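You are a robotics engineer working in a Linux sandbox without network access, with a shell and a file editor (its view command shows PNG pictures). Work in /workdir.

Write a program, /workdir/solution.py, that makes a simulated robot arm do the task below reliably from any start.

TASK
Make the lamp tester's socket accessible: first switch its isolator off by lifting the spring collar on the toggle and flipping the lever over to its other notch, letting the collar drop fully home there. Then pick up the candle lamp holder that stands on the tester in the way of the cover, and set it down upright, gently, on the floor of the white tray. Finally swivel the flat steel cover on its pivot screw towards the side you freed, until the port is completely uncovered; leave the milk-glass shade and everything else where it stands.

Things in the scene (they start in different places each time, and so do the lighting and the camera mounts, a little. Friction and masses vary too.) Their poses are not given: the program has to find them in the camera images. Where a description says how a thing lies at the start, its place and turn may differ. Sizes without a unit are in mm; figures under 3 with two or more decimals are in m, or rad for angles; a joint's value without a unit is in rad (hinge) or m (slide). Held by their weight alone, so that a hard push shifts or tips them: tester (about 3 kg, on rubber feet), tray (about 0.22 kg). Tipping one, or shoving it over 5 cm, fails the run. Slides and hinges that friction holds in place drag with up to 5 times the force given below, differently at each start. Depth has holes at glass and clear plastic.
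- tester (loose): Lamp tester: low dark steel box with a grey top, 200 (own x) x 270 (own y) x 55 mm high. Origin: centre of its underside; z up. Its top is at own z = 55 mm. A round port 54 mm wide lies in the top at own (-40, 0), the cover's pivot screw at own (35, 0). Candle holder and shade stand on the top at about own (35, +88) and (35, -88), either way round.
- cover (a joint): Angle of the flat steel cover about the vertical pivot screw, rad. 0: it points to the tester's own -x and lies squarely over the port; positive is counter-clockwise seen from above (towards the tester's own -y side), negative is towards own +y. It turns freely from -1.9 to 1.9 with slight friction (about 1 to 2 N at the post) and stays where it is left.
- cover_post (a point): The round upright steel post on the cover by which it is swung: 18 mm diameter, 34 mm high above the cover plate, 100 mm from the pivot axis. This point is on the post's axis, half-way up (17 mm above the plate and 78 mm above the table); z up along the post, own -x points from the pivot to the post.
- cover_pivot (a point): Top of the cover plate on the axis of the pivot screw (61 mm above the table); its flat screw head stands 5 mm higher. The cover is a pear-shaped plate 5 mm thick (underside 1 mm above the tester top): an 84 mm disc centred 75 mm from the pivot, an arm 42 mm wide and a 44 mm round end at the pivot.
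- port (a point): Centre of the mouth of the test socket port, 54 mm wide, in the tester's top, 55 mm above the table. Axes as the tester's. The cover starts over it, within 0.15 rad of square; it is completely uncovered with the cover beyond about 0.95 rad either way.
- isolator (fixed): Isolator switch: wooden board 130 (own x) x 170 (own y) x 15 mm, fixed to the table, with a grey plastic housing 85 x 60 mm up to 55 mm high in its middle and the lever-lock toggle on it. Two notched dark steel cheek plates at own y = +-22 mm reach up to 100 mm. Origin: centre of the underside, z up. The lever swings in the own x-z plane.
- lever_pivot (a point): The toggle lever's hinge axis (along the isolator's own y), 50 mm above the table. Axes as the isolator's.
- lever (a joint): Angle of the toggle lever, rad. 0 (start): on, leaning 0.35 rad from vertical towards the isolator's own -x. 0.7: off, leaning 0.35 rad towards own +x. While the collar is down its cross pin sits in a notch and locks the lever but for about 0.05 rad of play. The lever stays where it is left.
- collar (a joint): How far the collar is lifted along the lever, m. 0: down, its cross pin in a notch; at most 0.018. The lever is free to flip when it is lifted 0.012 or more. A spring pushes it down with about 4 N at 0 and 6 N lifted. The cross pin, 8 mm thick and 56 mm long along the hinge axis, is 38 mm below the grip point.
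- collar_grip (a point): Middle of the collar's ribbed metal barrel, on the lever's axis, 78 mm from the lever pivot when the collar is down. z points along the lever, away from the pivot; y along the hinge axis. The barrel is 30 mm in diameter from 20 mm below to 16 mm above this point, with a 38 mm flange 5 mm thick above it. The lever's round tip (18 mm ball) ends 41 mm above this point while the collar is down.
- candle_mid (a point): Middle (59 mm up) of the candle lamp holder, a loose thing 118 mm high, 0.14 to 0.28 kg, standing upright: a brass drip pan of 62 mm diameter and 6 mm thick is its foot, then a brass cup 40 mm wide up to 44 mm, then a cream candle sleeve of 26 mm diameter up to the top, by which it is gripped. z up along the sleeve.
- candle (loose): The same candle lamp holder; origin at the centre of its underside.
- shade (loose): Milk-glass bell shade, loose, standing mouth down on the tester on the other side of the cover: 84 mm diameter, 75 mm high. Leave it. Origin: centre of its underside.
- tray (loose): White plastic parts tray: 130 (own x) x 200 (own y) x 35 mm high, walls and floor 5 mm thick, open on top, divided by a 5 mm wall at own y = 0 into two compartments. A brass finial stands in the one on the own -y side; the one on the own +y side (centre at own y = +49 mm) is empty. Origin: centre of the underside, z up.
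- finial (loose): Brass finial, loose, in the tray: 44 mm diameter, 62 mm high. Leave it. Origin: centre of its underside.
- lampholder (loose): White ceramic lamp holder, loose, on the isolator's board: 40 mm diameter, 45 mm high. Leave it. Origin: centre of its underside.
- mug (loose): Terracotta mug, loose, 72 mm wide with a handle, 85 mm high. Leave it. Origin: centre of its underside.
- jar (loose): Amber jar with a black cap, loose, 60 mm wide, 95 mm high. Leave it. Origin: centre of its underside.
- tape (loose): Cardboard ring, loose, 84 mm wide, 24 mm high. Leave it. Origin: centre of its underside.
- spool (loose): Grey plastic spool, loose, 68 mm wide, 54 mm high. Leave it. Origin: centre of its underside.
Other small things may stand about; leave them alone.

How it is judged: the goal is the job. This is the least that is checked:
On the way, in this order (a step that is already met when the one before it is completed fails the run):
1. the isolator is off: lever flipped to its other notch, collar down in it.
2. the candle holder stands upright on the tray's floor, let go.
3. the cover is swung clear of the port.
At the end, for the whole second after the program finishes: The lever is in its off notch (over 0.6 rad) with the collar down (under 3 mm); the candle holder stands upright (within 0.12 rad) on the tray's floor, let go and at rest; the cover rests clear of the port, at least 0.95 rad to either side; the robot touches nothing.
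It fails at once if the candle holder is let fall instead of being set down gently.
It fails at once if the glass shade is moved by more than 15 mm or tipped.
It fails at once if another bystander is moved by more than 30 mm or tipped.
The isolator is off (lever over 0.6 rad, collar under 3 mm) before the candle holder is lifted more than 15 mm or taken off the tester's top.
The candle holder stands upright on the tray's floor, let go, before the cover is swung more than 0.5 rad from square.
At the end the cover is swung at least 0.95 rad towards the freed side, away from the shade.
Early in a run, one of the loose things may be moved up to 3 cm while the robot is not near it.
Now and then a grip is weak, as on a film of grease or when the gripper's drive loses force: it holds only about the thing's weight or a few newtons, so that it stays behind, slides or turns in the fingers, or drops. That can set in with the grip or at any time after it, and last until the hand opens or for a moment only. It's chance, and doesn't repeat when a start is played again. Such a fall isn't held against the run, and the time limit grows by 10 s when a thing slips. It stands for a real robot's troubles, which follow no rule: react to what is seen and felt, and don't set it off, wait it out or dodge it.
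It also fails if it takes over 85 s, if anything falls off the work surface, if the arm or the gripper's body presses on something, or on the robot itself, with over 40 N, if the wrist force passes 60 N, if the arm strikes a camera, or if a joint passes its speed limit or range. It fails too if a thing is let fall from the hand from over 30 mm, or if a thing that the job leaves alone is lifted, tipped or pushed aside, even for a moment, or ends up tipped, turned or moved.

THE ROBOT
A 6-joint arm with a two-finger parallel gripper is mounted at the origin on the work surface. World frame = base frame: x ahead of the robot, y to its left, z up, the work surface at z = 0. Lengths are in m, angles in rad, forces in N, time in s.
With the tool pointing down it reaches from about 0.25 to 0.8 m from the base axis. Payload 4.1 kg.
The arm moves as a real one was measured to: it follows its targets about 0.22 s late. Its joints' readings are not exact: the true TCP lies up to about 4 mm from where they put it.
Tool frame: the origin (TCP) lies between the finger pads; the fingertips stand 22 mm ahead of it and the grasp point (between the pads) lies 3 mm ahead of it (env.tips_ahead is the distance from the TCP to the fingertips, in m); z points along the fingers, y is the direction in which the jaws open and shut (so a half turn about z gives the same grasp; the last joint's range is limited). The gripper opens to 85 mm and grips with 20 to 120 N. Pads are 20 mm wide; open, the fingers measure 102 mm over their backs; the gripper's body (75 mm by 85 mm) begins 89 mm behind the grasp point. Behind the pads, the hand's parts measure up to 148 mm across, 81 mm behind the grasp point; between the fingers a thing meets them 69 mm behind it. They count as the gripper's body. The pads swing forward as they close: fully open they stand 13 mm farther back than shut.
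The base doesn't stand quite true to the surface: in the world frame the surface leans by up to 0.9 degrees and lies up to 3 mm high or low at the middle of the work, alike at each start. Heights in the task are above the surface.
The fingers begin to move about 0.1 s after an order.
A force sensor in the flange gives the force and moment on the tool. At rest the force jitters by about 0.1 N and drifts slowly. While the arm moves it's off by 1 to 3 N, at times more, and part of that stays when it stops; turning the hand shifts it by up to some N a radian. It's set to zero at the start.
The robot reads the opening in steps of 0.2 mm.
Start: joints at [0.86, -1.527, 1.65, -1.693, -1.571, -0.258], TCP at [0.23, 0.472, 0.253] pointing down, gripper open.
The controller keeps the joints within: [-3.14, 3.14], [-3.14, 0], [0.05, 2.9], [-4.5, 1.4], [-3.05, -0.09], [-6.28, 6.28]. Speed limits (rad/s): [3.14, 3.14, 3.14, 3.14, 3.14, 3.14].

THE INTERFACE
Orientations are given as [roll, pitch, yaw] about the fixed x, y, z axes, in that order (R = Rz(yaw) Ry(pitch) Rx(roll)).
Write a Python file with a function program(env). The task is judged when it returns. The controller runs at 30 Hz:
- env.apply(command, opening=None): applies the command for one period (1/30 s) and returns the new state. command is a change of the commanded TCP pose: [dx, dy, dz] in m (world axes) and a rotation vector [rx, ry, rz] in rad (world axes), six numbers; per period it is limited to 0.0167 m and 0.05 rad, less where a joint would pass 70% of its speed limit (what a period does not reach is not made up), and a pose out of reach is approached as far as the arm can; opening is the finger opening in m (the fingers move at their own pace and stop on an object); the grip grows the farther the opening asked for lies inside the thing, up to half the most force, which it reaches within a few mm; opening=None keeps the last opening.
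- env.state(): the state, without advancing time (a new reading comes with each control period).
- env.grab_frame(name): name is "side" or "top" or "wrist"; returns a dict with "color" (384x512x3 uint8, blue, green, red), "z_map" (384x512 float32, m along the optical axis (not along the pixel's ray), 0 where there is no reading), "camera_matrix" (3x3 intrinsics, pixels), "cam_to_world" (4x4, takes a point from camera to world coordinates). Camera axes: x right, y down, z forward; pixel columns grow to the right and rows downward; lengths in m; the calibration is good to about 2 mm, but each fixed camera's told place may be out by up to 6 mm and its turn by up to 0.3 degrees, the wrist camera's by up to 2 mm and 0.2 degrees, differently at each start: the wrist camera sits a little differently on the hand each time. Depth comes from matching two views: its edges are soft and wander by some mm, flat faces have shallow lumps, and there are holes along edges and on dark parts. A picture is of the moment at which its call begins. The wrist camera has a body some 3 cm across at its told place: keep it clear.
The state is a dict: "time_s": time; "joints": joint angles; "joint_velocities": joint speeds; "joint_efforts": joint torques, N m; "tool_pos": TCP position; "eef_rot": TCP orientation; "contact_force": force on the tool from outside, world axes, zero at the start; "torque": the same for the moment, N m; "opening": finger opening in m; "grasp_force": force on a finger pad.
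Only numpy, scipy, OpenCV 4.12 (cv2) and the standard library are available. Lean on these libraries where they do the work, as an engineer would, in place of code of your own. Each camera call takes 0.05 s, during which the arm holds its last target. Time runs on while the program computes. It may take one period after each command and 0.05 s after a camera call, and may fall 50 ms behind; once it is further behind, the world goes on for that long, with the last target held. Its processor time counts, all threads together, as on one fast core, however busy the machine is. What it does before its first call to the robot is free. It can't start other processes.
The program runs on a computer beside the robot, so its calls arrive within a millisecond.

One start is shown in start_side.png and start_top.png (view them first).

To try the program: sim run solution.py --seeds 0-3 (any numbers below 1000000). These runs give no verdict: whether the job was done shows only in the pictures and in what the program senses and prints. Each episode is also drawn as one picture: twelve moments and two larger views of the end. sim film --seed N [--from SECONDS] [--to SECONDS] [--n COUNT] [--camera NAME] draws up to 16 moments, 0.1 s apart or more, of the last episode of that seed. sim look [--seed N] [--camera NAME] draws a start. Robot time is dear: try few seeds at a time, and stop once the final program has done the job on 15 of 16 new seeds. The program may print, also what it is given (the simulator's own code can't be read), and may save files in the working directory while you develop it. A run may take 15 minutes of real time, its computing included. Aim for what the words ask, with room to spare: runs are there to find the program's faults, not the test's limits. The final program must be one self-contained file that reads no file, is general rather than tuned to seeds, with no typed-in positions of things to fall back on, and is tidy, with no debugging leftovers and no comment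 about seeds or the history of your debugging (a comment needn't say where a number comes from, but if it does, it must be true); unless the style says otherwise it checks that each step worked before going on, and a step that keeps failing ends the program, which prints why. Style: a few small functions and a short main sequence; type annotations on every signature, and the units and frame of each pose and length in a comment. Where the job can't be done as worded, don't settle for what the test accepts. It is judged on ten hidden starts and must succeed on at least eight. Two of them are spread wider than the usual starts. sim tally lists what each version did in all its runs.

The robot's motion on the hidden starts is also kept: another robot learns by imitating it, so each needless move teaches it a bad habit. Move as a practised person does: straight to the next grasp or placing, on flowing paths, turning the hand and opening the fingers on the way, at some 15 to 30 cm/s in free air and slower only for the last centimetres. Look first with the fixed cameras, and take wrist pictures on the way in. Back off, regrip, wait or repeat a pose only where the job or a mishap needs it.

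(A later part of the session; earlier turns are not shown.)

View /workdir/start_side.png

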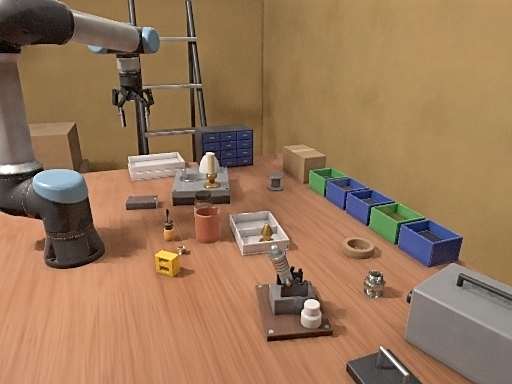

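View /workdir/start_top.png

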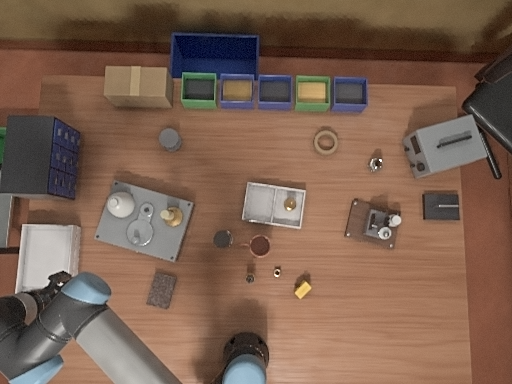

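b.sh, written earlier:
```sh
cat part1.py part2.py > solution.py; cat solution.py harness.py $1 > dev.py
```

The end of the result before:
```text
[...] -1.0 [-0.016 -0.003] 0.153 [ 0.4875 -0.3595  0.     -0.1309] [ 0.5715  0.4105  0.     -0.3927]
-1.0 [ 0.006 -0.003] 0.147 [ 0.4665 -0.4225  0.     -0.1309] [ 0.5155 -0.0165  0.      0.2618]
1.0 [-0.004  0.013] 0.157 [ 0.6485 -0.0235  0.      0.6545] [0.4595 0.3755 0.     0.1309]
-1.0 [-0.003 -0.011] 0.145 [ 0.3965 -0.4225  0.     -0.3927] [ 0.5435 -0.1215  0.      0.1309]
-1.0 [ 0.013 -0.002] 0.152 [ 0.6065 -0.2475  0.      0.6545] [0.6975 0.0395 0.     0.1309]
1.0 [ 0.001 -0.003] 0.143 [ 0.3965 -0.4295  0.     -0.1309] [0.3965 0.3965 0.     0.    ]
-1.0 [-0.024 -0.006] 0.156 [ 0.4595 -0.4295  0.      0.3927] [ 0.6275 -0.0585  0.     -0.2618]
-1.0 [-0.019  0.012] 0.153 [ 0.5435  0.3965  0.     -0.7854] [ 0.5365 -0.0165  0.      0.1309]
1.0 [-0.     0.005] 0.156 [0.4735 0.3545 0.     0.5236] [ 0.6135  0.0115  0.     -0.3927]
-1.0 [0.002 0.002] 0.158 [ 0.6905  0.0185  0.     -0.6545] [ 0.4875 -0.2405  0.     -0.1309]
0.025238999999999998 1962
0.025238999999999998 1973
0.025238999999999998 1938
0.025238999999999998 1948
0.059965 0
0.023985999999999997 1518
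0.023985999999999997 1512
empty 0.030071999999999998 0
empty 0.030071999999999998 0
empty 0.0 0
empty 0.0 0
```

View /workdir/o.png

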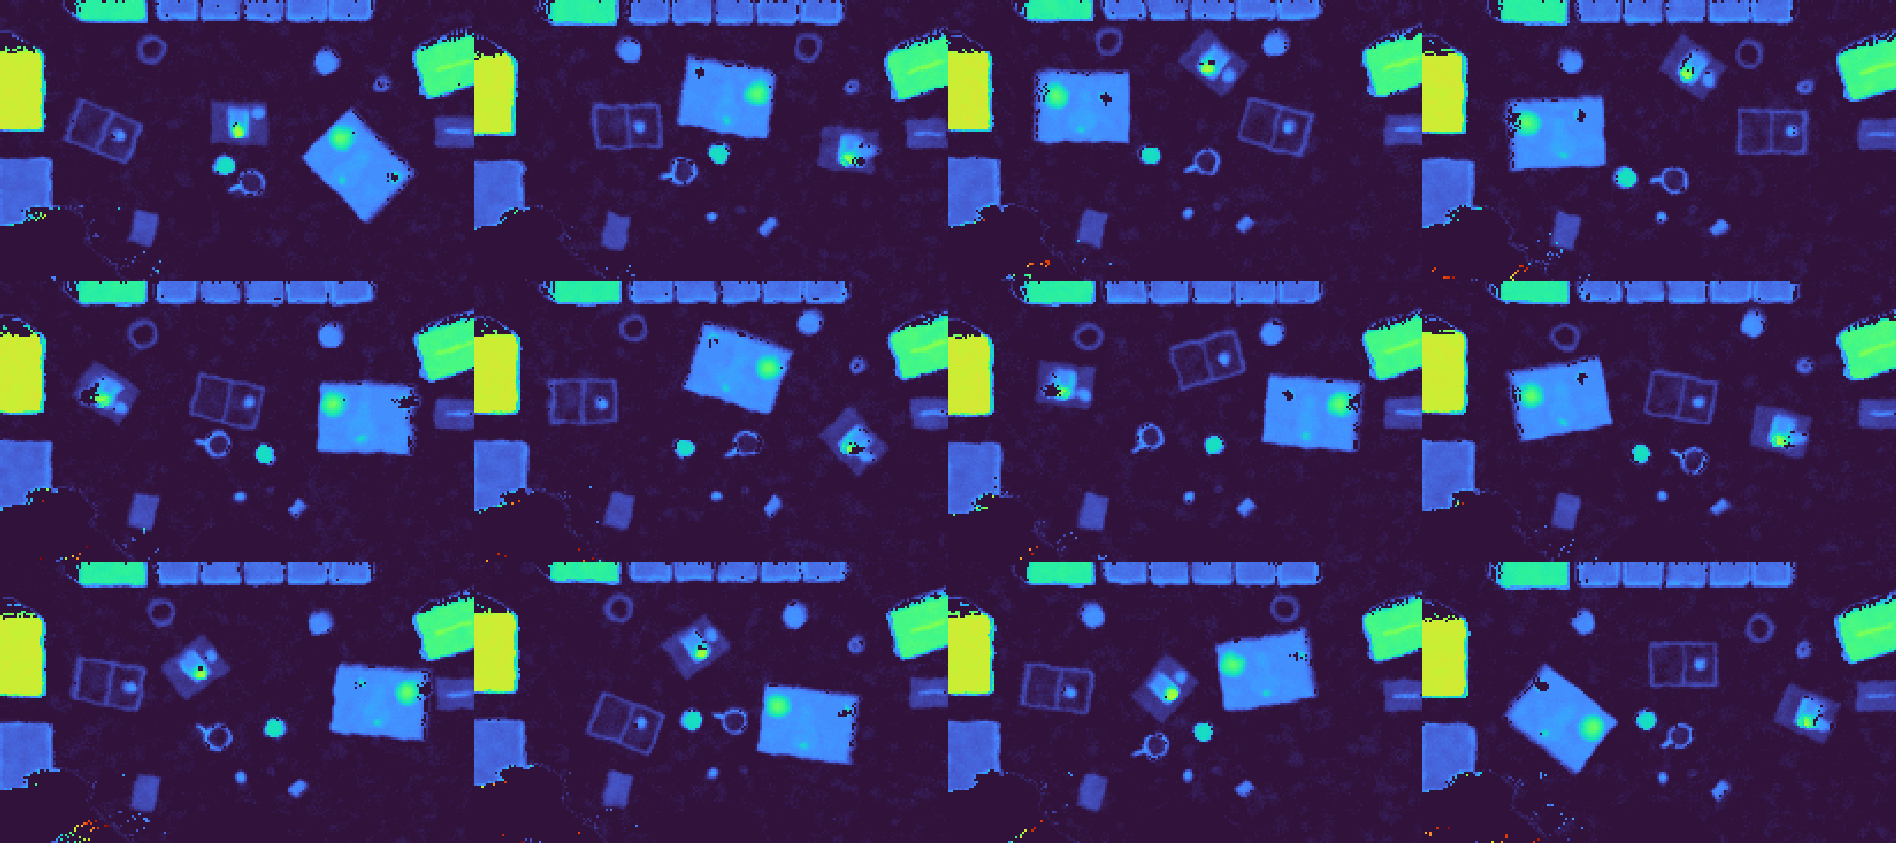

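```bash
cd /workdir; cat > inj2.py <<'E'
_I={'t':None,'k':0,'seen':set()}
_g0=guide
def guide(arm,path,att,slack):
    key=tuple(slack)
    if key not in _I['seen']:
        _I['seen'].add(key);d=0.0 if int(arm.pos[0]*1e4)%2 else 0.95
        print('inject',key,d);_I['t']=_ENV[0].t+d;_I['k']=0;_I['w']=arm.opening+(0.003 if key[0]>6 else .012)
    return _g0(arm,path,att,slack)
def _inject(s,opening):
    if _I['t'] is not None and s.t>=_I['t'] and _I['k']<16:
        _I['k']+=1
        return _I['w'] if _I['k']<16 else s.op
    return opening
E
sh b.sh inj2.py; sim run dev.py --seeds 18-20
```

```bash
cd /workdir; cat part1.py | sed -n 1,55p; sed -n '/^class Arm/,$p' part2.py | head -c 26000
```

```text
seed 18: ran (25.72 s, 0.15 s of it while the program computed)
  peaks (forces smoothed over 0.04 s; joint_speed as a share of its limit): {'wrist_N': 14.38, 'joint_speed': 0.46}
  printed:
    log 17996.80
    inject (12, 2.5, 12) 0.95
    lever at 0.15 rad, collar 9 mm up: not off yet
    inject (5, 20, 5) 0.95
    done
    fit 3.3-3.3 [ 0.6071 -0.2491  0.      0.6766  0.0004 -0.0002] 
    close_on 4.1-4.7 True F18 op36.2 g22
    guide 4.7-7.0 True F14 op35.6 g0
    fit 7.5-7.5 [ 0.6071 -0.2491  0.      0.6766  0.1451  0.0091] 
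    close_on 8.3-8.8 True F21 op36.2 g22
    guide 8.8-11.0 True F15 op36.2 g21
    fit 11.6-11.6 [ 0.6071 -0.2491  0.      0.6766  0.6908 -0.0005] 
    fit 13.4-13.4 [ 0.4605  0.2204  0.0533  0.      0.0018 -0.0129] 
    close_on 14.2-14.8 True F4 op25.2 g22
    fit 15.2-15.2 [ 0.4602  0.2193  0.0692  0.     -0.0027 -0.0087] 
    fit 16.4-16.4 [ 0.6536  0.1103  0.1101  0.     -0.0018 -0.0039] 
    fit 16.4-16.4 [ 0.694   0.0407 -0.001   0.2005] 
    set_down 16.4-17.8 None F10 op25.2 g23
    fit 18.4-18.4 [ 0.6837  0.0895  0.0038  0.      0.0038 -0.008 ] 
    fit 19.9-19.9 [ 0.4583  0.3153 -0.0019 -0.5123 -0.0611] 
    fit 19.9-19.9 [ 0.4582  0.3147 -0.0019 -0.5123 -0.0712] 
    close_on 20.7-21.3 True F7 op17.4 g7
    guide 21.3-23.4 True F18 op17.4 g8
    fit 24.0-24.0 [ 0.4582  0.3147 -0.0019 -0.5123  1.2868] 
seed 19: ran (25.69 s, 0.09 s of it while the program computed)
  peaks (forces smoothed over 0.04 s; joint_speed as a share of its limit): {'wrist_N': 39.39, 'joint_speed': 0.35}
  printed:
    log 17996.82
    inject (12, 2.5, 12) 0.0
    lever at 0.01 rad, collar 1 mm up: not off yet
    inject (5, 20, 5) 0.0
    done
    fit 3.6-3.6 [ 0.3887 -0.432   0.     -0.1213 -0.0168  0.0002] 
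    close_on 4.4-4.9 True F13 op36.2 g22
    guide 4.9-6.0 False F44 op36.0 g18
    fit 6.6-6.6 [ 0.3887 -0.432   0.     -0.1213  0.0137  0.0007] 
    close_on 7.2-7.7 True F12 op36.2 g22
    guide 7.7-10.0 True F17 op36.2 g23
    fit 10.5-10.5 [ 0.3887 -0.432   0.     -0.1213  0.6754 -0.0006] 
    fit 12.7-12.7 [ 0.6957  0.0684  0.0548  0.     -0.0007 -0.0085] 
    close_on 13.5-14.1 True F3 op25.2 g22
    fit 14.5-14.5 [ 0.6962  0.069   0.0709  0.     -0.0027 -0.0064] 
    fit 16.5-16.5 [ 0.4238  0.4131  0.1086  0.     -0.0032 -0.0064] 
    fit 16.5-16.5 [ 0.3931  0.3933 -0.002  -0.0463] 
    set_down 16.5-17.9 None F16 op25.2 g24
    fit 18.5-18.5 [ 0.3954  0.4433  0.0035  0.      0.0061 -0.0061] 
    fit 20.2-20.2 [ 0.6187  0.0146 -0.0009 -0.5551 -0.098 ] 
    fit 20.2-20.2 [ 0.6171  0.014  -0.0009 -0.5551 -0.1205] 
    close_on 21.0-21.5 True F6 op17.4 g8
    guide 21.5-23.3 True F14 op17.4 g8
    fit 24.0-24.0 [ 0.6171  0.014  -0.0009 -0.5551 -1.3162] 
seed 20: ran (25.44 s, 0.14 s of it while the program computed)
  peaks (forces smoothed over 0.04 s; joint_speed as a share of its limit): {'wrist_N': 33.49, 'joint_speed': 0.42}
  printed:
    log 17996.63
    inject (12, 2.5, 12) 0.0
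    lever at 0.01 rad, collar -0 mm up: not off yet
    inject (5, 20, 5) 0.95
    done
    fit 3.7-3.7 [ 0.4622 -0.4245  0.      0.4127 -0.0169 -0.0007] 
    close_on 4.5-5.0 True F6 op36.2 g22
    guide 5.0-6.1 False F37 op36.0 g17
    fit 6.7-6.7 [ 0.4622 -0.4245  0.      0.4127  0.0141 -0.0004] 
    close_on 7.3-7.8 True F7 op36.2 g22
    guide 7.8-10.1 True F11 op36.2 g21
    fit 10.7-10.7 [ 0.4622 -0.4245  0.      0.4127  0.6845 -0.0011] 
    fit 13.0-13.0 [ 0.4385  0.2121  0.0572  0.      0.0137 -0.0238] 
    close_on 13.8-14.4 True F5 op25.2 g22
    fit 14.7-14.7 [ 0.4382  0.2114  0.0728  0.      0.0065 -0.0156] 
    fit 16.0-16.0 [ 0.6118  0.0219  0.1097  0.     -0.     -0.0082] 
    fit 16.0-16.0 [ 0.6271 -0.0498  0.0017 -0.1647] 
    set_down 16.0-17.4 None F12 op25.2 g23
    fit 18.1-18.1 [ 0.634  -0.0011  0.0065  0.      0.0127 -0.0078] 
    fit 19.6-19.6 [ 0.4273  0.3012  0.0028  0.0843 -0.1021] 
    fit 19.6-19.6 [ 0.4262  0.2999  0.0028  0.0843 -0.1212] 
    close_on 20.4-21.0 True F9 op17.4 g8
    guide 21.0-23.1 True F16 op17.4 g8
    fit 23.8-23.8 [0.4262 0.2999 0.0028 0.0843 1.2995] 
seed 18 drawn, picture: /workdir/pics/film_61_18.png
seed 19 drawn, picture: /workdir/pics/film_61_19.png
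seed 20 drawn, picture: /workdir/pics/film_61_20.png
3 run
```

```text
"""Switch the isolator off, move the candle holder to the tray and swing the tester's cover open.

Lengths are in m, angles in rad, forces in N and times in s. Unless a comment says otherwise,
positions are in the surface frame: the base frame, levelled so that the work surface is z = 0.
A "pose" is an array [x, y, z, yaw, *joints] of a thing's own frame in the surface frame.
"""
from collections import deque
from collections.abc import Callable, Iterable
from dataclasses import dataclass
from typing import Any

import cv2
import numpy as np
from numpy.typing import ArrayLike
from scipy import fft, ndimage, optimize
from scipy.spatial.transform import Rotation

Array = np.ndarray
Shape = Callable[..., Array]  # (n x 3 points in a thing's own frame, *joints) -> signed distances

DT = 1 / 30
UP = np.array([0.0, 0.0, 1.0])

# The things, each in its own frame.
LEVER_PIVOT = np.array([0.0, 0.0, 0.050])
LEVER_LEAN = 0.35  # the lever's lean from the vertical in either notch
LEVER_OFF = 0.70
FLANGE = 0.0965  # from the lever's pivot to the middle of the lowered collar's flange
COVER_PIVOT = np.array([0.035, 0.0, 0.0])
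TESTER_TOP = 0.055
POST_RADIUS = 0.100  # from the cover's pivot to its post
CANDLE_HEIGHT = 0.118
LYING_TILT = 1.73  # of a candle holder that lies on its pan's rim and its top
CANDLE_FREE = (0, 1, 2, 4, 5)  # the entries of its pose that matter: it is round
CANDLE_SEAT = np.array([0.035, 0.088, TESTER_TOP])  # on the tester, mirrored in y or not
TRAY_SPOT = np.array([0.0, 0.049, 0.005])  # middle of the empty compartment's floor

# The hand, in the tool frame.
GRASP_AHEAD = 0.003  # from the TCP to the grasp point
SLEEVE_GRIP = 0.074  # height on the candle holder at which it is gripped
POST_GRIP = 0.091  # TCP height over the surface when the post is gripped

TRIES = 4
CRUISE = 0.28  # m/s in free air
MARGIN = 0.035  # kept over the things that are passed
CELL = 0.007  # cell of a height map
WORKSPACE = np.array([[0.05, -0.72], [0.90, 0.72]])  # lowest and highest x, y that are searched


class StepFailed(Exception):
    """A step did not work; the message says why."""


# ---------------------------------------------------------------- shapes
# Thin plates are drawn thicker on their hidden underside, so that a fit cannot take it for their top.
class Arm:
    """The robot, seen from the surface frame: `target` and `attitude` are commanded, `pos` and `rot` read."""

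    def __init__(self, env: Any, axes: Array, origin: Array) -> None:
        self.env, self.axes, self.origin = env, axes, origin
        self.forces: deque[Array] = deque(maxlen=8)
        self.read(env.state())
        self.target, self.attitude, self.speed, self.zero = self.pos, self.rot, 0.0, np.zeros(3)

    def read(self, state: dict[str, Any]) -> None:
        self.pos = (state["tool_pos"] - self.origin) @ self.axes
        self.rot = Rotation.from_matrix(self.axes.T) * Rotation.from_euler("xyz", state["eef_rot"])
        self.opening, self.grip = state["opening"], state["grasp_force"]
        self.forces.append(state["contact_force"] @ self.axes)

    def relevel(self, height: float) -> None:
        """Move the surface frame up by `height`."""
        self.origin = self.origin + self.axes @ UP * height
        self.target, self.pos = self.target - height * UP, self.pos - height * UP

    def tare(self) -> None:
        """Take the force of the last moments as zero."""
        self.zero = np.mean(self.forces, axis=0)

    def force(self) -> Array:
        """Smoothed force on the tool since the last tare."""
        return np.mean(list(self.forces)[-3:], axis=0) - self.zero

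    def step(self, target: Array, attitude: Rotation | None = None, opening: float | None = None) -> None:
        """Command a TCP pose for one period."""
        attitude = self.attitude if attitude is None else attitude
        spin = (attitude * self.attitude.inv()).as_rotvec()
        self.read(self.env.apply(np.r_[self.axes @ (target - self.target), self.axes @ spin], opening))
        self.target, self.attitude = target, attitude

    def follow(self, corners: list[Array], speed: float = CRUISE, attitude: Rotation | None = None,
               opening: float | None = None, short: float = 0.0, stop: Callable[[], bool] = bool) -> bool:
        """Flow along TCP waypoints, turning on the way; hand over in motion `short` of the end.

        Returns False if `stop` cut the move off.
        """
        path, start = rounded([self.target, *corners]), self.attitude
        marks = np.r_[0, np.cumsum(np.linalg.norm(np.diff(path, axis=0), axis=1))]
        length, done = max(marks[-1] - short, 1e-4), 0.0
        spin = np.zeros(3) if attitude is None else (attitude * start.inv()).as_rotvec()
        speed = min(speed, 0.8 * length / (np.linalg.norm(spin) + 1e-9))  # at most 1.2 rad/s
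        end_speed = 0.18 if short else 0.0
        while done < length:
            braking = np.sqrt(end_speed ** 2 + 2 * 0.45 * (length - done))
            self.speed = min(self.speed + 0.8 * DT, speed, braking)
            done = min(done + self.speed * DT, length)
            self.step(np.array([np.interp(done, marks, axis) for axis in path.T]),
                      Rotation.from_rotvec(spin * ease(done / length)) * start, opening)
            if stop():
                return False
        self.speed = min(self.speed, end_speed)
        return True

    def halt(self) -> None:
        """Stop where the arm is now, giving up the lead of the target."""
        self.speed = 0.0
        for _ in range(3):
            lead = self.pos - self.target
            self.step(self.target + lead * min(1, 0.016 / (np.linalg.norm(lead) + 1e-9)), self.rot)

    def settle(self, tolerance: float = 0.002) -> None:
        """Let the arm catch up with its target."""
        self.speed = 0.0
        for _ in range(20):
            if np.linalg.norm(self.pos - self.target) < tolerance:
                return
            self.step(self.target)
        if np.linalg.norm(self.pos - self.target) > 0.005:  # the controller has not taken the whole command
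            self.target, self.attitude = self.pos, self.rot

    def yielding(self, slack: ArrayLike) -> Array:
        """One period's move that gives way to forces beyond `slack` (per tool axis)."""
        push = self.rot.inv().apply(self.force())
        return self.rot.apply(np.clip((push - np.clip(push, -np.array(slack), slack)) * 0.00025, -0.01, 0.01)) * DT

    def close_on(self, width: float, bite: float) -> bool:
        """Grip a thing, asking for `bite` less than its width; True if it is felt between the pads."""
        self.settle(0.006)
        openings = []
        for i in range(45):
            self.step(self.target + self.yielding([3, 3, 3]) * (self.grip > 1), opening=width - bite)
            openings.append(self.opening)
            if self.opening > width + 0.006:
                self.tare()
            if i > 6 and abs(openings[-3] - self.opening) < 0.0005:
                break
        return self.grip > 1 and abs(self.opening - width) < 0.006

    def release(self, opening: float) -> None:
        """Open the fingers until they are off the thing."""
        held = self.opening
        for _ in range(20):
            self.step(self.target, opening=opening)
            if self.opening > min(held + 0.006, opening - 0.002):
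                return

    def cloud(self, frame: dict[str, Array], stride: int) -> tuple[Array, Array]:
        """Points of a picture and their colours."""
        points, hsv = unproject(frame, stride)
        return (points - self.origin) @ self.axes, hsv

    def look(self) -> tuple[Array, Array]:
        """Points of a wrist picture, less those of the hand, and their colours."""
        self.read(self.env.state())
        points, hsv = self.cloud(without_smear(self.env.grab_frame("wrist")), 2)
        tool = (points - self.pos) @ self.rot.as_matrix()
        between = (abs(tool[:, 1]) < self.opening / 2 - 0.003) & (tool[:, 2] > -0.05)
        keep = between | (tool[:, 2] > self.env.tips_ahead + 0.008)
        return points[keep], hsv[keep]


# ---------------------------------------------------------------- the scene

@dataclass
class Scene:
    """What is known of the things."""

    heights: Array  # height map of the workspace [x, y], without the candle holder
    isolator: Array  # pose with lever angle and collar lift
    tester: Array  # pose with cover angle
    tray: Array  # pose
    candle: Array  # pose with the two tilts of candle_shape
    side: float  # +1 or -1: the side, in the tester's own y, on which the candle holder stood

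    def mark(self, top: Array) -> None:
        """Note in the height map that something now reaches up to a point."""
        cell = ((top[:2] - WORKSPACE[0]) / CELL).astype(int)
        patch = self.heights[max(cell[0] - 2, 0):cell[0] + 3, max(cell[1] - 2, 0):cell[1] + 3]
        patch[:] = np.maximum(patch, top[2])

    def highest(self, start: Array, end: Array, reach: float) -> float:
        """Height of the tallest thing within `reach` of a line on the surface."""
        lane = np.zeros(self.heights.shape, np.uint8)
        a, b = (((p[:2] - WORKSPACE[0]) / CELL).astype(int)[::-1].tolist() for p in (start, end))
        cv2.line(lane, a, b, 1, int(2 * reach / CELL) + 1)
        return float(self.heights[lane > 0].max(initial=0))


def about(point: Array, reach: float) -> Array:
    """The square area about a point."""
    return point[:2] + np.array([[-reach], [reach]])


def find_sleeve(points: Array, seat: Array) -> Array | None:
    """Pose of a candle holder that stands within a few cm of a seat, if there is one."""
    near = within(points, about(seat, 0.06))
    top = near[abs(near[:, 2] - seat[2] - CANDLE_HEIGHT) < 0.022]
    return np.r_[np.median(top[:, :2], axis=0), seat[2], 0, 0, 0] if len(top) >= 8 else None


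def survey(env: Any) -> tuple[Arm, Scene]:
    """Find everything roughly with the top camera."""
    points, hsv = unproject(env.grab_frame("top"), 1)
    axes, origin = surface_frame(points)
    arm, points = Arm(env, axes, origin), (points - origin) @ axes
    robot = (points[:, 2] > 0.3) | (np.linalg.norm(points[:, :2], axis=1) < 0.18)
    robot |= (points[:, 2] > 0.12) & (np.linalg.norm(points[:, :2] - arm.pos[:2], axis=1) < 0.11)
    points, hsv = points[~robot], hsv[~robot]
    isolator, tester, tray = (thing.find(points, hsv, WORKSPACE) for thing in (ISOLATOR, TESTER, TRAY))
    for side in (1.0, -1.0):
        candle = find_sleeve(points, place(tester, CANDLE_SEAT * [1, side, 1]))
        if candle is not None:
            break
    else:
        raise StepFailed("no candle holder stands on the tester")
    own = np.linalg.norm(points[:, :2] - candle[:2], axis=1) < 0.04
    points[own, 2] = np.minimum(points[own, 2], TESTER_TOP)
    heights = rasterize(points, WORKSPACE)[0]
    return arm, Scene(heights, np.r_[isolator, 0, 0], np.r_[tester, 0], tray, candle, side)


def shifted(pose: Array, reach: float, step: float) -> list[Array]:
    """Copies of a pose on a square grid in x and y, the nearest first."""
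    steps = np.arange(-reach, reach + step / 2, step)
    offsets = sorted(((x, y) for x in steps for y in steps), key=np.linalg.norm)
    return [np.r_[pose[:2] + offset, pose[2:]] for offset in offsets]


def ground_level(points: Array, expected: float) -> float:
    """Height of the lowest large level face within 25 mm of an expected height."""
    heights = points[abs(points[:, 2] - expected) < 0.025, 2]
    if len(heights) < 50:
        return expected
    return float(np.median(heights[heights < np.percentile(heights, 15) + 0.003]))


def locate(points: Array, hsv: Array, template: Template, shape: Shape, pose: Array) -> Array:
    """A thing's pose from a wrist picture; it may have been shifted by some cm from `pose`."""
    area = about(pose, template.radius * CELL + 0.05)
    floor = ground_level(within(points, area), 0.0)
    guess = template.find(points - floor * UP, hsv, area, pose[3])
    guess = np.r_[guess[:2], floor, guess[3], pose[4:]]
    return best_fit(within(points, area), shape, shifted(guess, 0.012, 0.006), range(len(guess)), floor)


def best_fit(points: Array, shape: Shape, guesses: list[Array], free: Iterable[int], floor: float) -> Array:
    """Refine the one of several guesses that most points above z = floor agree with."""
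    sample = thin(points[points[:, 2] > floor + 0.004], 1500)
    return fit(points, shape, max(guesses, key=lambda pose: support(sample, shape, pose)), free, floor)


def approach(arm: Arm, scene: Scene, goal: Array, yaw: float, opening: float) -> None:
    """Cross with the empty hand to where it turns down to a TCP goal and has a good view of it."""
    clear = scene.highest(arm.target, goal, 0.08) + arm.env.tips_ahead + MARGIN
    height = max(clear, goal[2] + 0.125)
    over = [np.r_[arm.target[:2], max(clear, arm.target[2] + 0.01)], np.r_[goal[:2], height]]
    arm.follow([*over, goal], CRUISE, pointing_down(yaw), opening, short=min(height - goal[2] - 0.015, 0.13))


def descend(arm: Arm, goal: Array, attitude: Rotation, opening: float, run_in: float, speed: float = 0.18) -> bool:
    """Slide the open fingers over a thing, the last `run_in` straight along them; False if they bump."""
    back = -attitude.apply(UP)
    entry = goal + back * run_in
    above = goal + back * max(run_in + 0.005, 0.75 * ((arm.target - goal) @ back))
    arm.tare()
    if arm.follow([above, entry, goal], speed, attitude, opening, stop=lambda: arm.force() @ back > 12):
        return True
    arm.halt()
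    return False


def withdraw(arm: Arm, opening: float, distance: float) -> None:
    """Let go and start backing off along the fingers."""
    arm.release(opening)
    arm.follow([arm.target - arm.attitude.apply(UP) * (distance + 0.01)], short=0.01)


def guide(arm: Arm, path: Array, attitudes: list[Rotation], slack: ArrayLike) -> bool:
    """Take a held part along a TCP path, a point per period, yielding beyond `slack`; False if it jams."""
    shift = arm.target - path[0]
    for point, attitude in zip(path, attitudes):
        shift = shift + arm.yielding(slack)
        arm.step(point + shift, attitude)
        if np.linalg.norm(arm.force()) > 30:
            arm.halt()
            return False
    arm.settle()
    return True


# ---------------------------------------------------------------- the isolator

def flange_at(isolator: Array, lever: float, collar: float) -> Array:
    """Middle of the collar's flange."""
    return place(isolator, LEVER_PIVOT + turn("y", lever - LEVER_LEAN) @ UP * (FLANGE + collar))


def flip_lever(arm: Arm, isolator: Array) -> bool:
    """With the collar in the fingers: lift it, swing the lever over and let the collar down."""
    lever, collar, lifted = isolator[4], isolator[5], 0.016
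    t = np.arange(0, 2.1, DT)
    levers = lever + (LEVER_OFF - lever) * ease((t - 0.5) / 1.1)
    collars = collar + (lifted - collar) * ease(t / 0.5) - lifted * ease((t - 1.62) / 0.45)
    path = np.array([flange_at(isolator, *joints) for joints in zip(levers, collars)])
    return guide(arm, path, [arm.attitude] * len(t), slack=[12, 2.5, 12])


def switch_off(arm: Arm, scene: Scene) -> None:
    """Flip the isolator's lever to its off notch, and see that the collar is home."""
    opening = 0.060
    approach(arm, scene, flange_at(scene.isolator, 0, 0), scene.isolator[3], opening)
    pose = locate(*arm.look(), ISOLATOR, isolator_shape, scene.isolator)
    arm.relevel(pose[2])  # the wrist camera knows the surface's height better than the top camera
    pose[2] = 0.0
    for _ in range(TRIES):
        grasp = flange_at(pose, *pose[4:]) + GRASP_AHEAD * UP
        if descend(arm, grasp, pointing_down(pose[3]), opening, 0.04) and arm.close_on(0.038, 0.0023):
            flip_lever(arm, pose)
        withdraw(arm, opening, 0.055)
        guesses = [np.r_[pose[:4], lever, collar] for lever in np.arange(0, 0.75, 0.05) for collar in (0, 0.012)]
        pose = best_fit(within(arm.look()[0], about(pose, 0.07)), isolator_shape, guesses, (4, 5), pose[2] + 0.10)
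        if pose[4] > 0.62 and pose[5] < 0.003:
            scene.mark(flange_at(pose, pose[4], 0.023))  # the lever's tip
            return
        print(f"lever at {pose[4]:.2f} rad, collar {1000 * pose[5]:.0f} mm up: not off yet")
    raise StepFailed("the isolator would not switch off")


# ---------------------------------------------------------------- the candle holder

def candle_pose(foot: Array, axis: Array) -> Array:
    """Pose of the candle holder from the middle of its foot and the direction of its sleeve."""
    tilt = np.cross(UP, axis)
    return np.r_[foot, 0, tilt[:2] * np.arccos(np.clip(axis[2], -1, 1)) / (np.linalg.norm(tilt) + 1e-12)]


def sleeve_axis(candle: Array) -> Array:
    """Direction from the candle holder's foot to its top."""
    return Rotation.from_rotvec([*candle[4:], 0]).apply(UP)


def stands(candle: Array) -> bool:
    """Whether the candle holder is upright."""
    return bool(sleeve_axis(candle)[2] > np.cos(0.08))


def leans(attitude: Rotation) -> bool:
    """Whether the hand is far from pointing down."""
    return bool(attitude.apply(UP)[2] > -0.9)


def in_hand(arm: Arm, candle: Array) -> Array:
    """A hold: the candle holder's foot and sleeve direction, as two rows, in the tool frame."""
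    return arm.rot.inv().apply([candle[:3] - arm.pos, sleeve_axis(candle)])


def held_candle(arm: Arm, points: Array, hold: Array, floor: float) -> Array:
    """Pose of the candle holder, which may have turned and slid in the fingers since `hold`."""
    points = points[(np.linalg.norm(points - arm.pos, axis=1) < 0.15) & (points[:, 2] > floor + 0.004)]
    sample = thin(points, 800)

    def moved(angle: float, slide: float) -> Array:
        foot, axis = (arm.rot * Rotation.from_euler("y", angle)).apply(hold)
        return candle_pose(arm.pos + foot - slide * axis, axis)

    angle = max(sorted(np.arange(-1.2, 1.21, 0.1), key=abs), key=lambda a: support(sample, candle_shape, moved(a, 0)))
    guesses = [moved(angle, slide) for slide in np.arange(-0.008, 0.06, 0.004)]
    return best_fit(points, candle_shape, guesses, CANDLE_FREE, floor)


def spot_candle(points: Array, hsv: Array, scene: Scene, least: int) -> Array | None:
    """Pose of the candle holder, however it lies, among what the first picture did not show.

    At least `least` cream points must lie on its sleeve.
    """
    seen = within(np.c_[points, (hsv[:, 0] >= 16) & (hsv[:, 0] <= 38) & (hsv[:, 1] > 25)], WORKSPACE)
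    points, yellow = seen[:, :3], seen[:, 3] > 0
    cells = tuple(((points[:, :2] - WORKSPACE[0]) / CELL).astype(int).T)
    new = (points[:, 2] > ndimage.maximum_filter(scene.heights, 3)[cells] + 0.012) & (points[:, 2] < 0.19)
    taken = np.zeros(scene.heights.shape, bool)
    taken[cells[0][new], cells[1][new]] = True
    labels = ndimage.label(ndimage.binary_dilation(taken))[0][cells]
    yellows = np.bincount(labels, new & yellow)
    best, most = None, least
    for label in np.argsort(-yellows)[:3]:
        if yellows[label] < least:
            break
        blob = points[new & (labels == label)]
        peak = np.median(blob[blob[:, 2] >= np.percentile(blob[:, 2], 95)], axis=0)
        guesses = [candle_pose(peak - CANDLE_HEIGHT * UP, UP)]
        for heading in np.radians(np.arange(0, 360, 15)):
            lying, propped = (turn("z", heading) @ turn("y", tilt) @ UP for tilt in (LYING_TILT, 1.25))
            guesses += [candle_pose(peak - along * lying - 0.025 * UP, lying) for along in (0, 0.015, 0.03)]
            guesses += [candle_pose(peak - along * propped - 0.012 * UP, propped) for along in (0.03, 0.09, 0.11)]
        pose = best_fit(blob, candle_shape, guesses, CANDLE_FREE, 0.0)
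        pose = fit(points[yellow | new], candle_shape, pose, CANDLE_FREE, 0.008)
        count = support(points[yellow & ((points - pose[:3]) @ sleeve_axis(pose) > 0.06)], candle_shape, pose)
        if count >= most and np.mean(abs(distances(blob, candle_shape, pose)) < 0.005) > 0.65:
            best, most = pose, count
    return best


def look_from_above(arm: Arm, scene: Scene, point: Array) -> tuple[Array, Array]:
    """A wrist picture from high over a point."""
    arm.follow([np.r_[arm.target[:2], 0.30], np.r_[point[:2], 0.30]], CRUISE, pointing_down(scene.tester[3]), 0.085)
    arm.settle(0.004)
    return arm.look()


def find_fallen(arm: Arm, scene: Scene) -> Array:
    """Pose of the candle holder after a fall: from the wrist camera, else first from the top camera."""
    print("the candle holder has fallen: looking for it")
    pose = spot_candle(*look_from_above(arm, scene, arm.target), scene, 40)
    if pose is None:
        aside = turn("z", -np.copysign(0.9, arm.target[1])) @ (arm.target * [1, 1, 0])
        look_from_above(arm, scene, 0.35 * aside / np.linalg.norm(aside))
        points, hsv = arm.cloud(arm.env.grab_frame("top"), 1)
        pose = spot_candle(points - ground_level(points, 0.0) * UP, hsv, scene, 15)
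    elif stands(pose):
        return pose
    if pose is not None:  # a leaning hand cannot see the tray, so it is found now; meanwhile the rolling ends
        scene.tray = locate(*look_from_above(arm, scene, scene.tray), TRAY, tray_shape, scene.tray)
        pose = spot_candle(*look_from_above(arm, scene, pose[:3] + 0.05 * sleeve_axis(pose)), scene, 40)
    if pose is None:
        raise StepFailed("the fallen candle holder is not to be seen")
    return pose


def find_candle(arm: Arm, scene: Scene, foot: Array) -> Array:
    """Pose of the candle holder, which is expected to stand within 4 cm of `foot`."""
    near = within(arm.look()[0], about(foot, 0.075))
    foot = np.r_[foot[:2], ground_level(within(near, about(foot, 0.045)), foot[2])]
    pose = best_fit(near, candle_shape, shifted(candle_pose(foot, UP), 0.04, 0.008), CANDLE_FREE, foot[2] + 0.008)
    if stands(pose) and support(near[near[:, 2] > foot[2] + 0.08], candle_shape, pose) > 60:
        return pose
    return find_fallen(arm, scene)


def leaning_grasp(scene: Scene, candle: Array) -> tuple[Array, Rotation]:
    """TCP pose for a lying candle holder, leaning towards its top so that the hand can stand it up."""
    axis, raised = sleeve_axis(candle), scene.heights > 0.02
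    tops = np.c_[WORKSPACE[0] + (np.argwhere(raised) + 0.5) * CELL, scene.heights[raised]]
    level = pointing_down(np.arctan2(axis[1], axis[0]))
    options = [(candle[:3] + along * axis + 0.009 * UP, level * Rotation.from_euler("y", -share * np.arccos(axis[2])))
               for share in (0.38, 0.28) for along in (0.088, 0.075, 0.062)]
    room = [min(hand_shape(attitude.inv().apply(tops - tcp)).min(), 0.01) for tcp, attitude in options]
    if max(room) < -0.008:
        raise StepFailed("the fallen candle holder lies where the hand has no room")
    return options[np.argmax(room)]


def grip_sleeve(arm: Arm, scene: Scene, candle: Array) -> bool:
    """Take the candle holder by its sleeve, from above if it stands."""
    if stands(candle):
        grasp = candle[:3] + sleeve_axis(candle) * SLEEVE_GRIP + GRASP_AHEAD * UP
        return descend(arm, grasp, pointing_down(scene.tester[3]), 0.06, 0.07) and arm.close_on(0.026, 0.0012)
    grasp, attitude = leaning_grasp(scene, candle)
    arm.follow([grasp - attitude.apply(UP) * 0.17], attitude=attitude, opening=0.05)
    arm.settle()
    return descend(arm, grasp, attitude, 0.05, 0.07, speed=0.08) and arm.close_on(0.026, 0.0025)


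def pick_up(arm: Arm, scene: Scene, candle: Array) -> Array | None:
    """Grip the sleeve and lift; the hold, or None if the candle holder was left or put back."""
    if not grip_sleeve(arm, scene, candle):
        return None
    ground = candle[2] - 0.031 * np.hypot(*sleeve_axis(candle)[:2])  # the lowest point of its pan
    hold, firm = in_hand(arm, candle), arm.grip
    arm.follow([arm.target + 0.06 * UP], short=0.01)
    lifted = in_hand(arm, held_candle(arm, arm.look()[0], hold, ground))
    if not stands(candle) or (arm.grip > 0.5 * firm and (hold[0] - lifted[0]) @ hold[1] < 0.006):
        return lifted
    print("the grip is weak: taking a new one")
    arm.settle()
    hold = in_hand(arm, held_candle(arm, arm.look()[0], lifted, ground))
    foot = arm.pos + arm.rot.apply(hold[0])
    if foot[2] > ground + 0.0015:
        set_down(arm, hold, np.r_[foot[:2], ground])
    return None


def uprighted(arm: Arm, scene: Scene, hold: Array, spot: Array) -> Rotation:
    """Attitude that holds the candle holder upright; a leaning hand is turned to where there is room."""
    attitude = Rotation.align_vectors([UP], [arm.attitude.apply(hold[1])])[0] * arm.attitude
    if not leans(attitude):
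        return attitude

    def cost(option: Rotation) -> float:
        back = -option.apply(UP) * [1, 1, 0]
        crowding = scene.highest(spot + 0.12 * back, spot + 0.3 * back, 0.06)
        radial = abs(back @ spot) / np.linalg.norm(spot)
        return 12 * max(crowding - 0.05, 0) + radial + 0.3 * (option * arm.attitude.inv()).magnitude()

    return min((Rotation.from_euler("z", yaw) * attitude for yaw in np.radians(np.arange(0, 360, 20))), key=cost)


def carry(arm: Arm, scene: Scene, hold: Array) -> Array | None:
    """Bring the candle holder over the tray, finding both afresh; the hold, or None if it was lost."""
    arrived = False
    while not arrived:
        spot, firm = place(scene.tray, TRAY_SPOT), arm.grip
        attitude = uprighted(arm, scene, hold, spot)
        goal = spot - attitude.apply(hold[0])
        height = max(scene.highest(arm.target, spot, 0.07) + MARGIN, 0.115) + np.linalg.norm(hold[0])
        corners = [np.r_[arm.target[:2], max(height, arm.target[2])], np.r_[goal[:2], height], goal]
        arrived = arm.follow(corners, 0.25, attitude, short=0.07 if leans(attitude) else 0.085,
                             stop=lambda: abs(arm.grip - firm) > max(0.4 * firm, 1))
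        if arrived and leans(attitude):
            arm.settle()
        points, hsv = arm.look()
        if arm.grip < 1 and np.sum(np.linalg.norm(points - arm.pos, axis=1) < 0.05) < 100:
            return None
        hold = in_hand(arm, held_candle(arm, points, hold, 0.036))
    if not leans(attitude):
        low = points[:, 2] < 0.07
        scene.tray = locate(points[low], hsv[low], TRAY, tray_shape, scene.tray)
    return hold


def set_down(arm: Arm, hold: Array, spot: Array) -> None:
    """Lower the held candle holder, upright, until its foot is felt to stand on a spot."""
    attitude = Rotation.align_vectors([UP], [arm.attitude.apply(hold[1])])[0] * arm.attitude
    if (attitude * arm.attitude.inv()).magnitude() < 0.03:
        attitude = arm.attitude
    goal = spot - attitude.apply(hold[0])
    above = goal + 0.8 * max(arm.target[2] - goal[2], 0) * UP
    arm.tare()
    if arm.follow([above, goal + 0.003 * UP], 0.15, attitude, stop=lambda: arm.force()[2] > 7):
        arm.tare()
        arm.follow([goal - 0.008 * UP], 0.008, stop=lambda: arm.force()[2] > 4)
    arm.halt()


def move_candle(arm: Arm, scene: Scene) -> None:
    """Stand the candle holder in the tray's empty compartment, and see that it stands there."""
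    approach(arm, scene, scene.candle[:3] + SLEEVE_GRIP * UP, scene.tester[3], 0.06)
    candle = find_candle(arm, scene, scene.candle[:3])
    for _ in range(TRIES):
        hold, foot = pick_up(arm, scene, candle), candle[:3]
        if hold is not None:
            hold = carry(arm, scene, hold)
            foot = place(scene.tray, TRAY_SPOT)
        if hold is not None:
            set_down(arm, hold, foot)
        withdraw(arm, 0.06, 0.085)
        candle = find_candle(arm, scene, foot)
        x, y, z = (candle[:3] - place(scene.tray, TRAY_SPOT)) @ turn("z", scene.tray[3])
        if abs(x) < 0.035 and abs(y) < 0.022 and abs(z) < 0.006 and stands(candle):
            scene.mark(candle[:3] + CANDLE_HEIGHT * UP)
            return
    raise StepFailed("the candle holder could not be stood in the tray")


# ---------------------------------------------------------------- the cover

def post_at(tester: Array, cover: float, radius: float = POST_RADIUS) -> Array:
    """TCP position for gripping the cover's post."""
    return place(tester, COVER_PIVOT + turn("z", cover) @ [-radius, 0, POST_GRIP])


def
```

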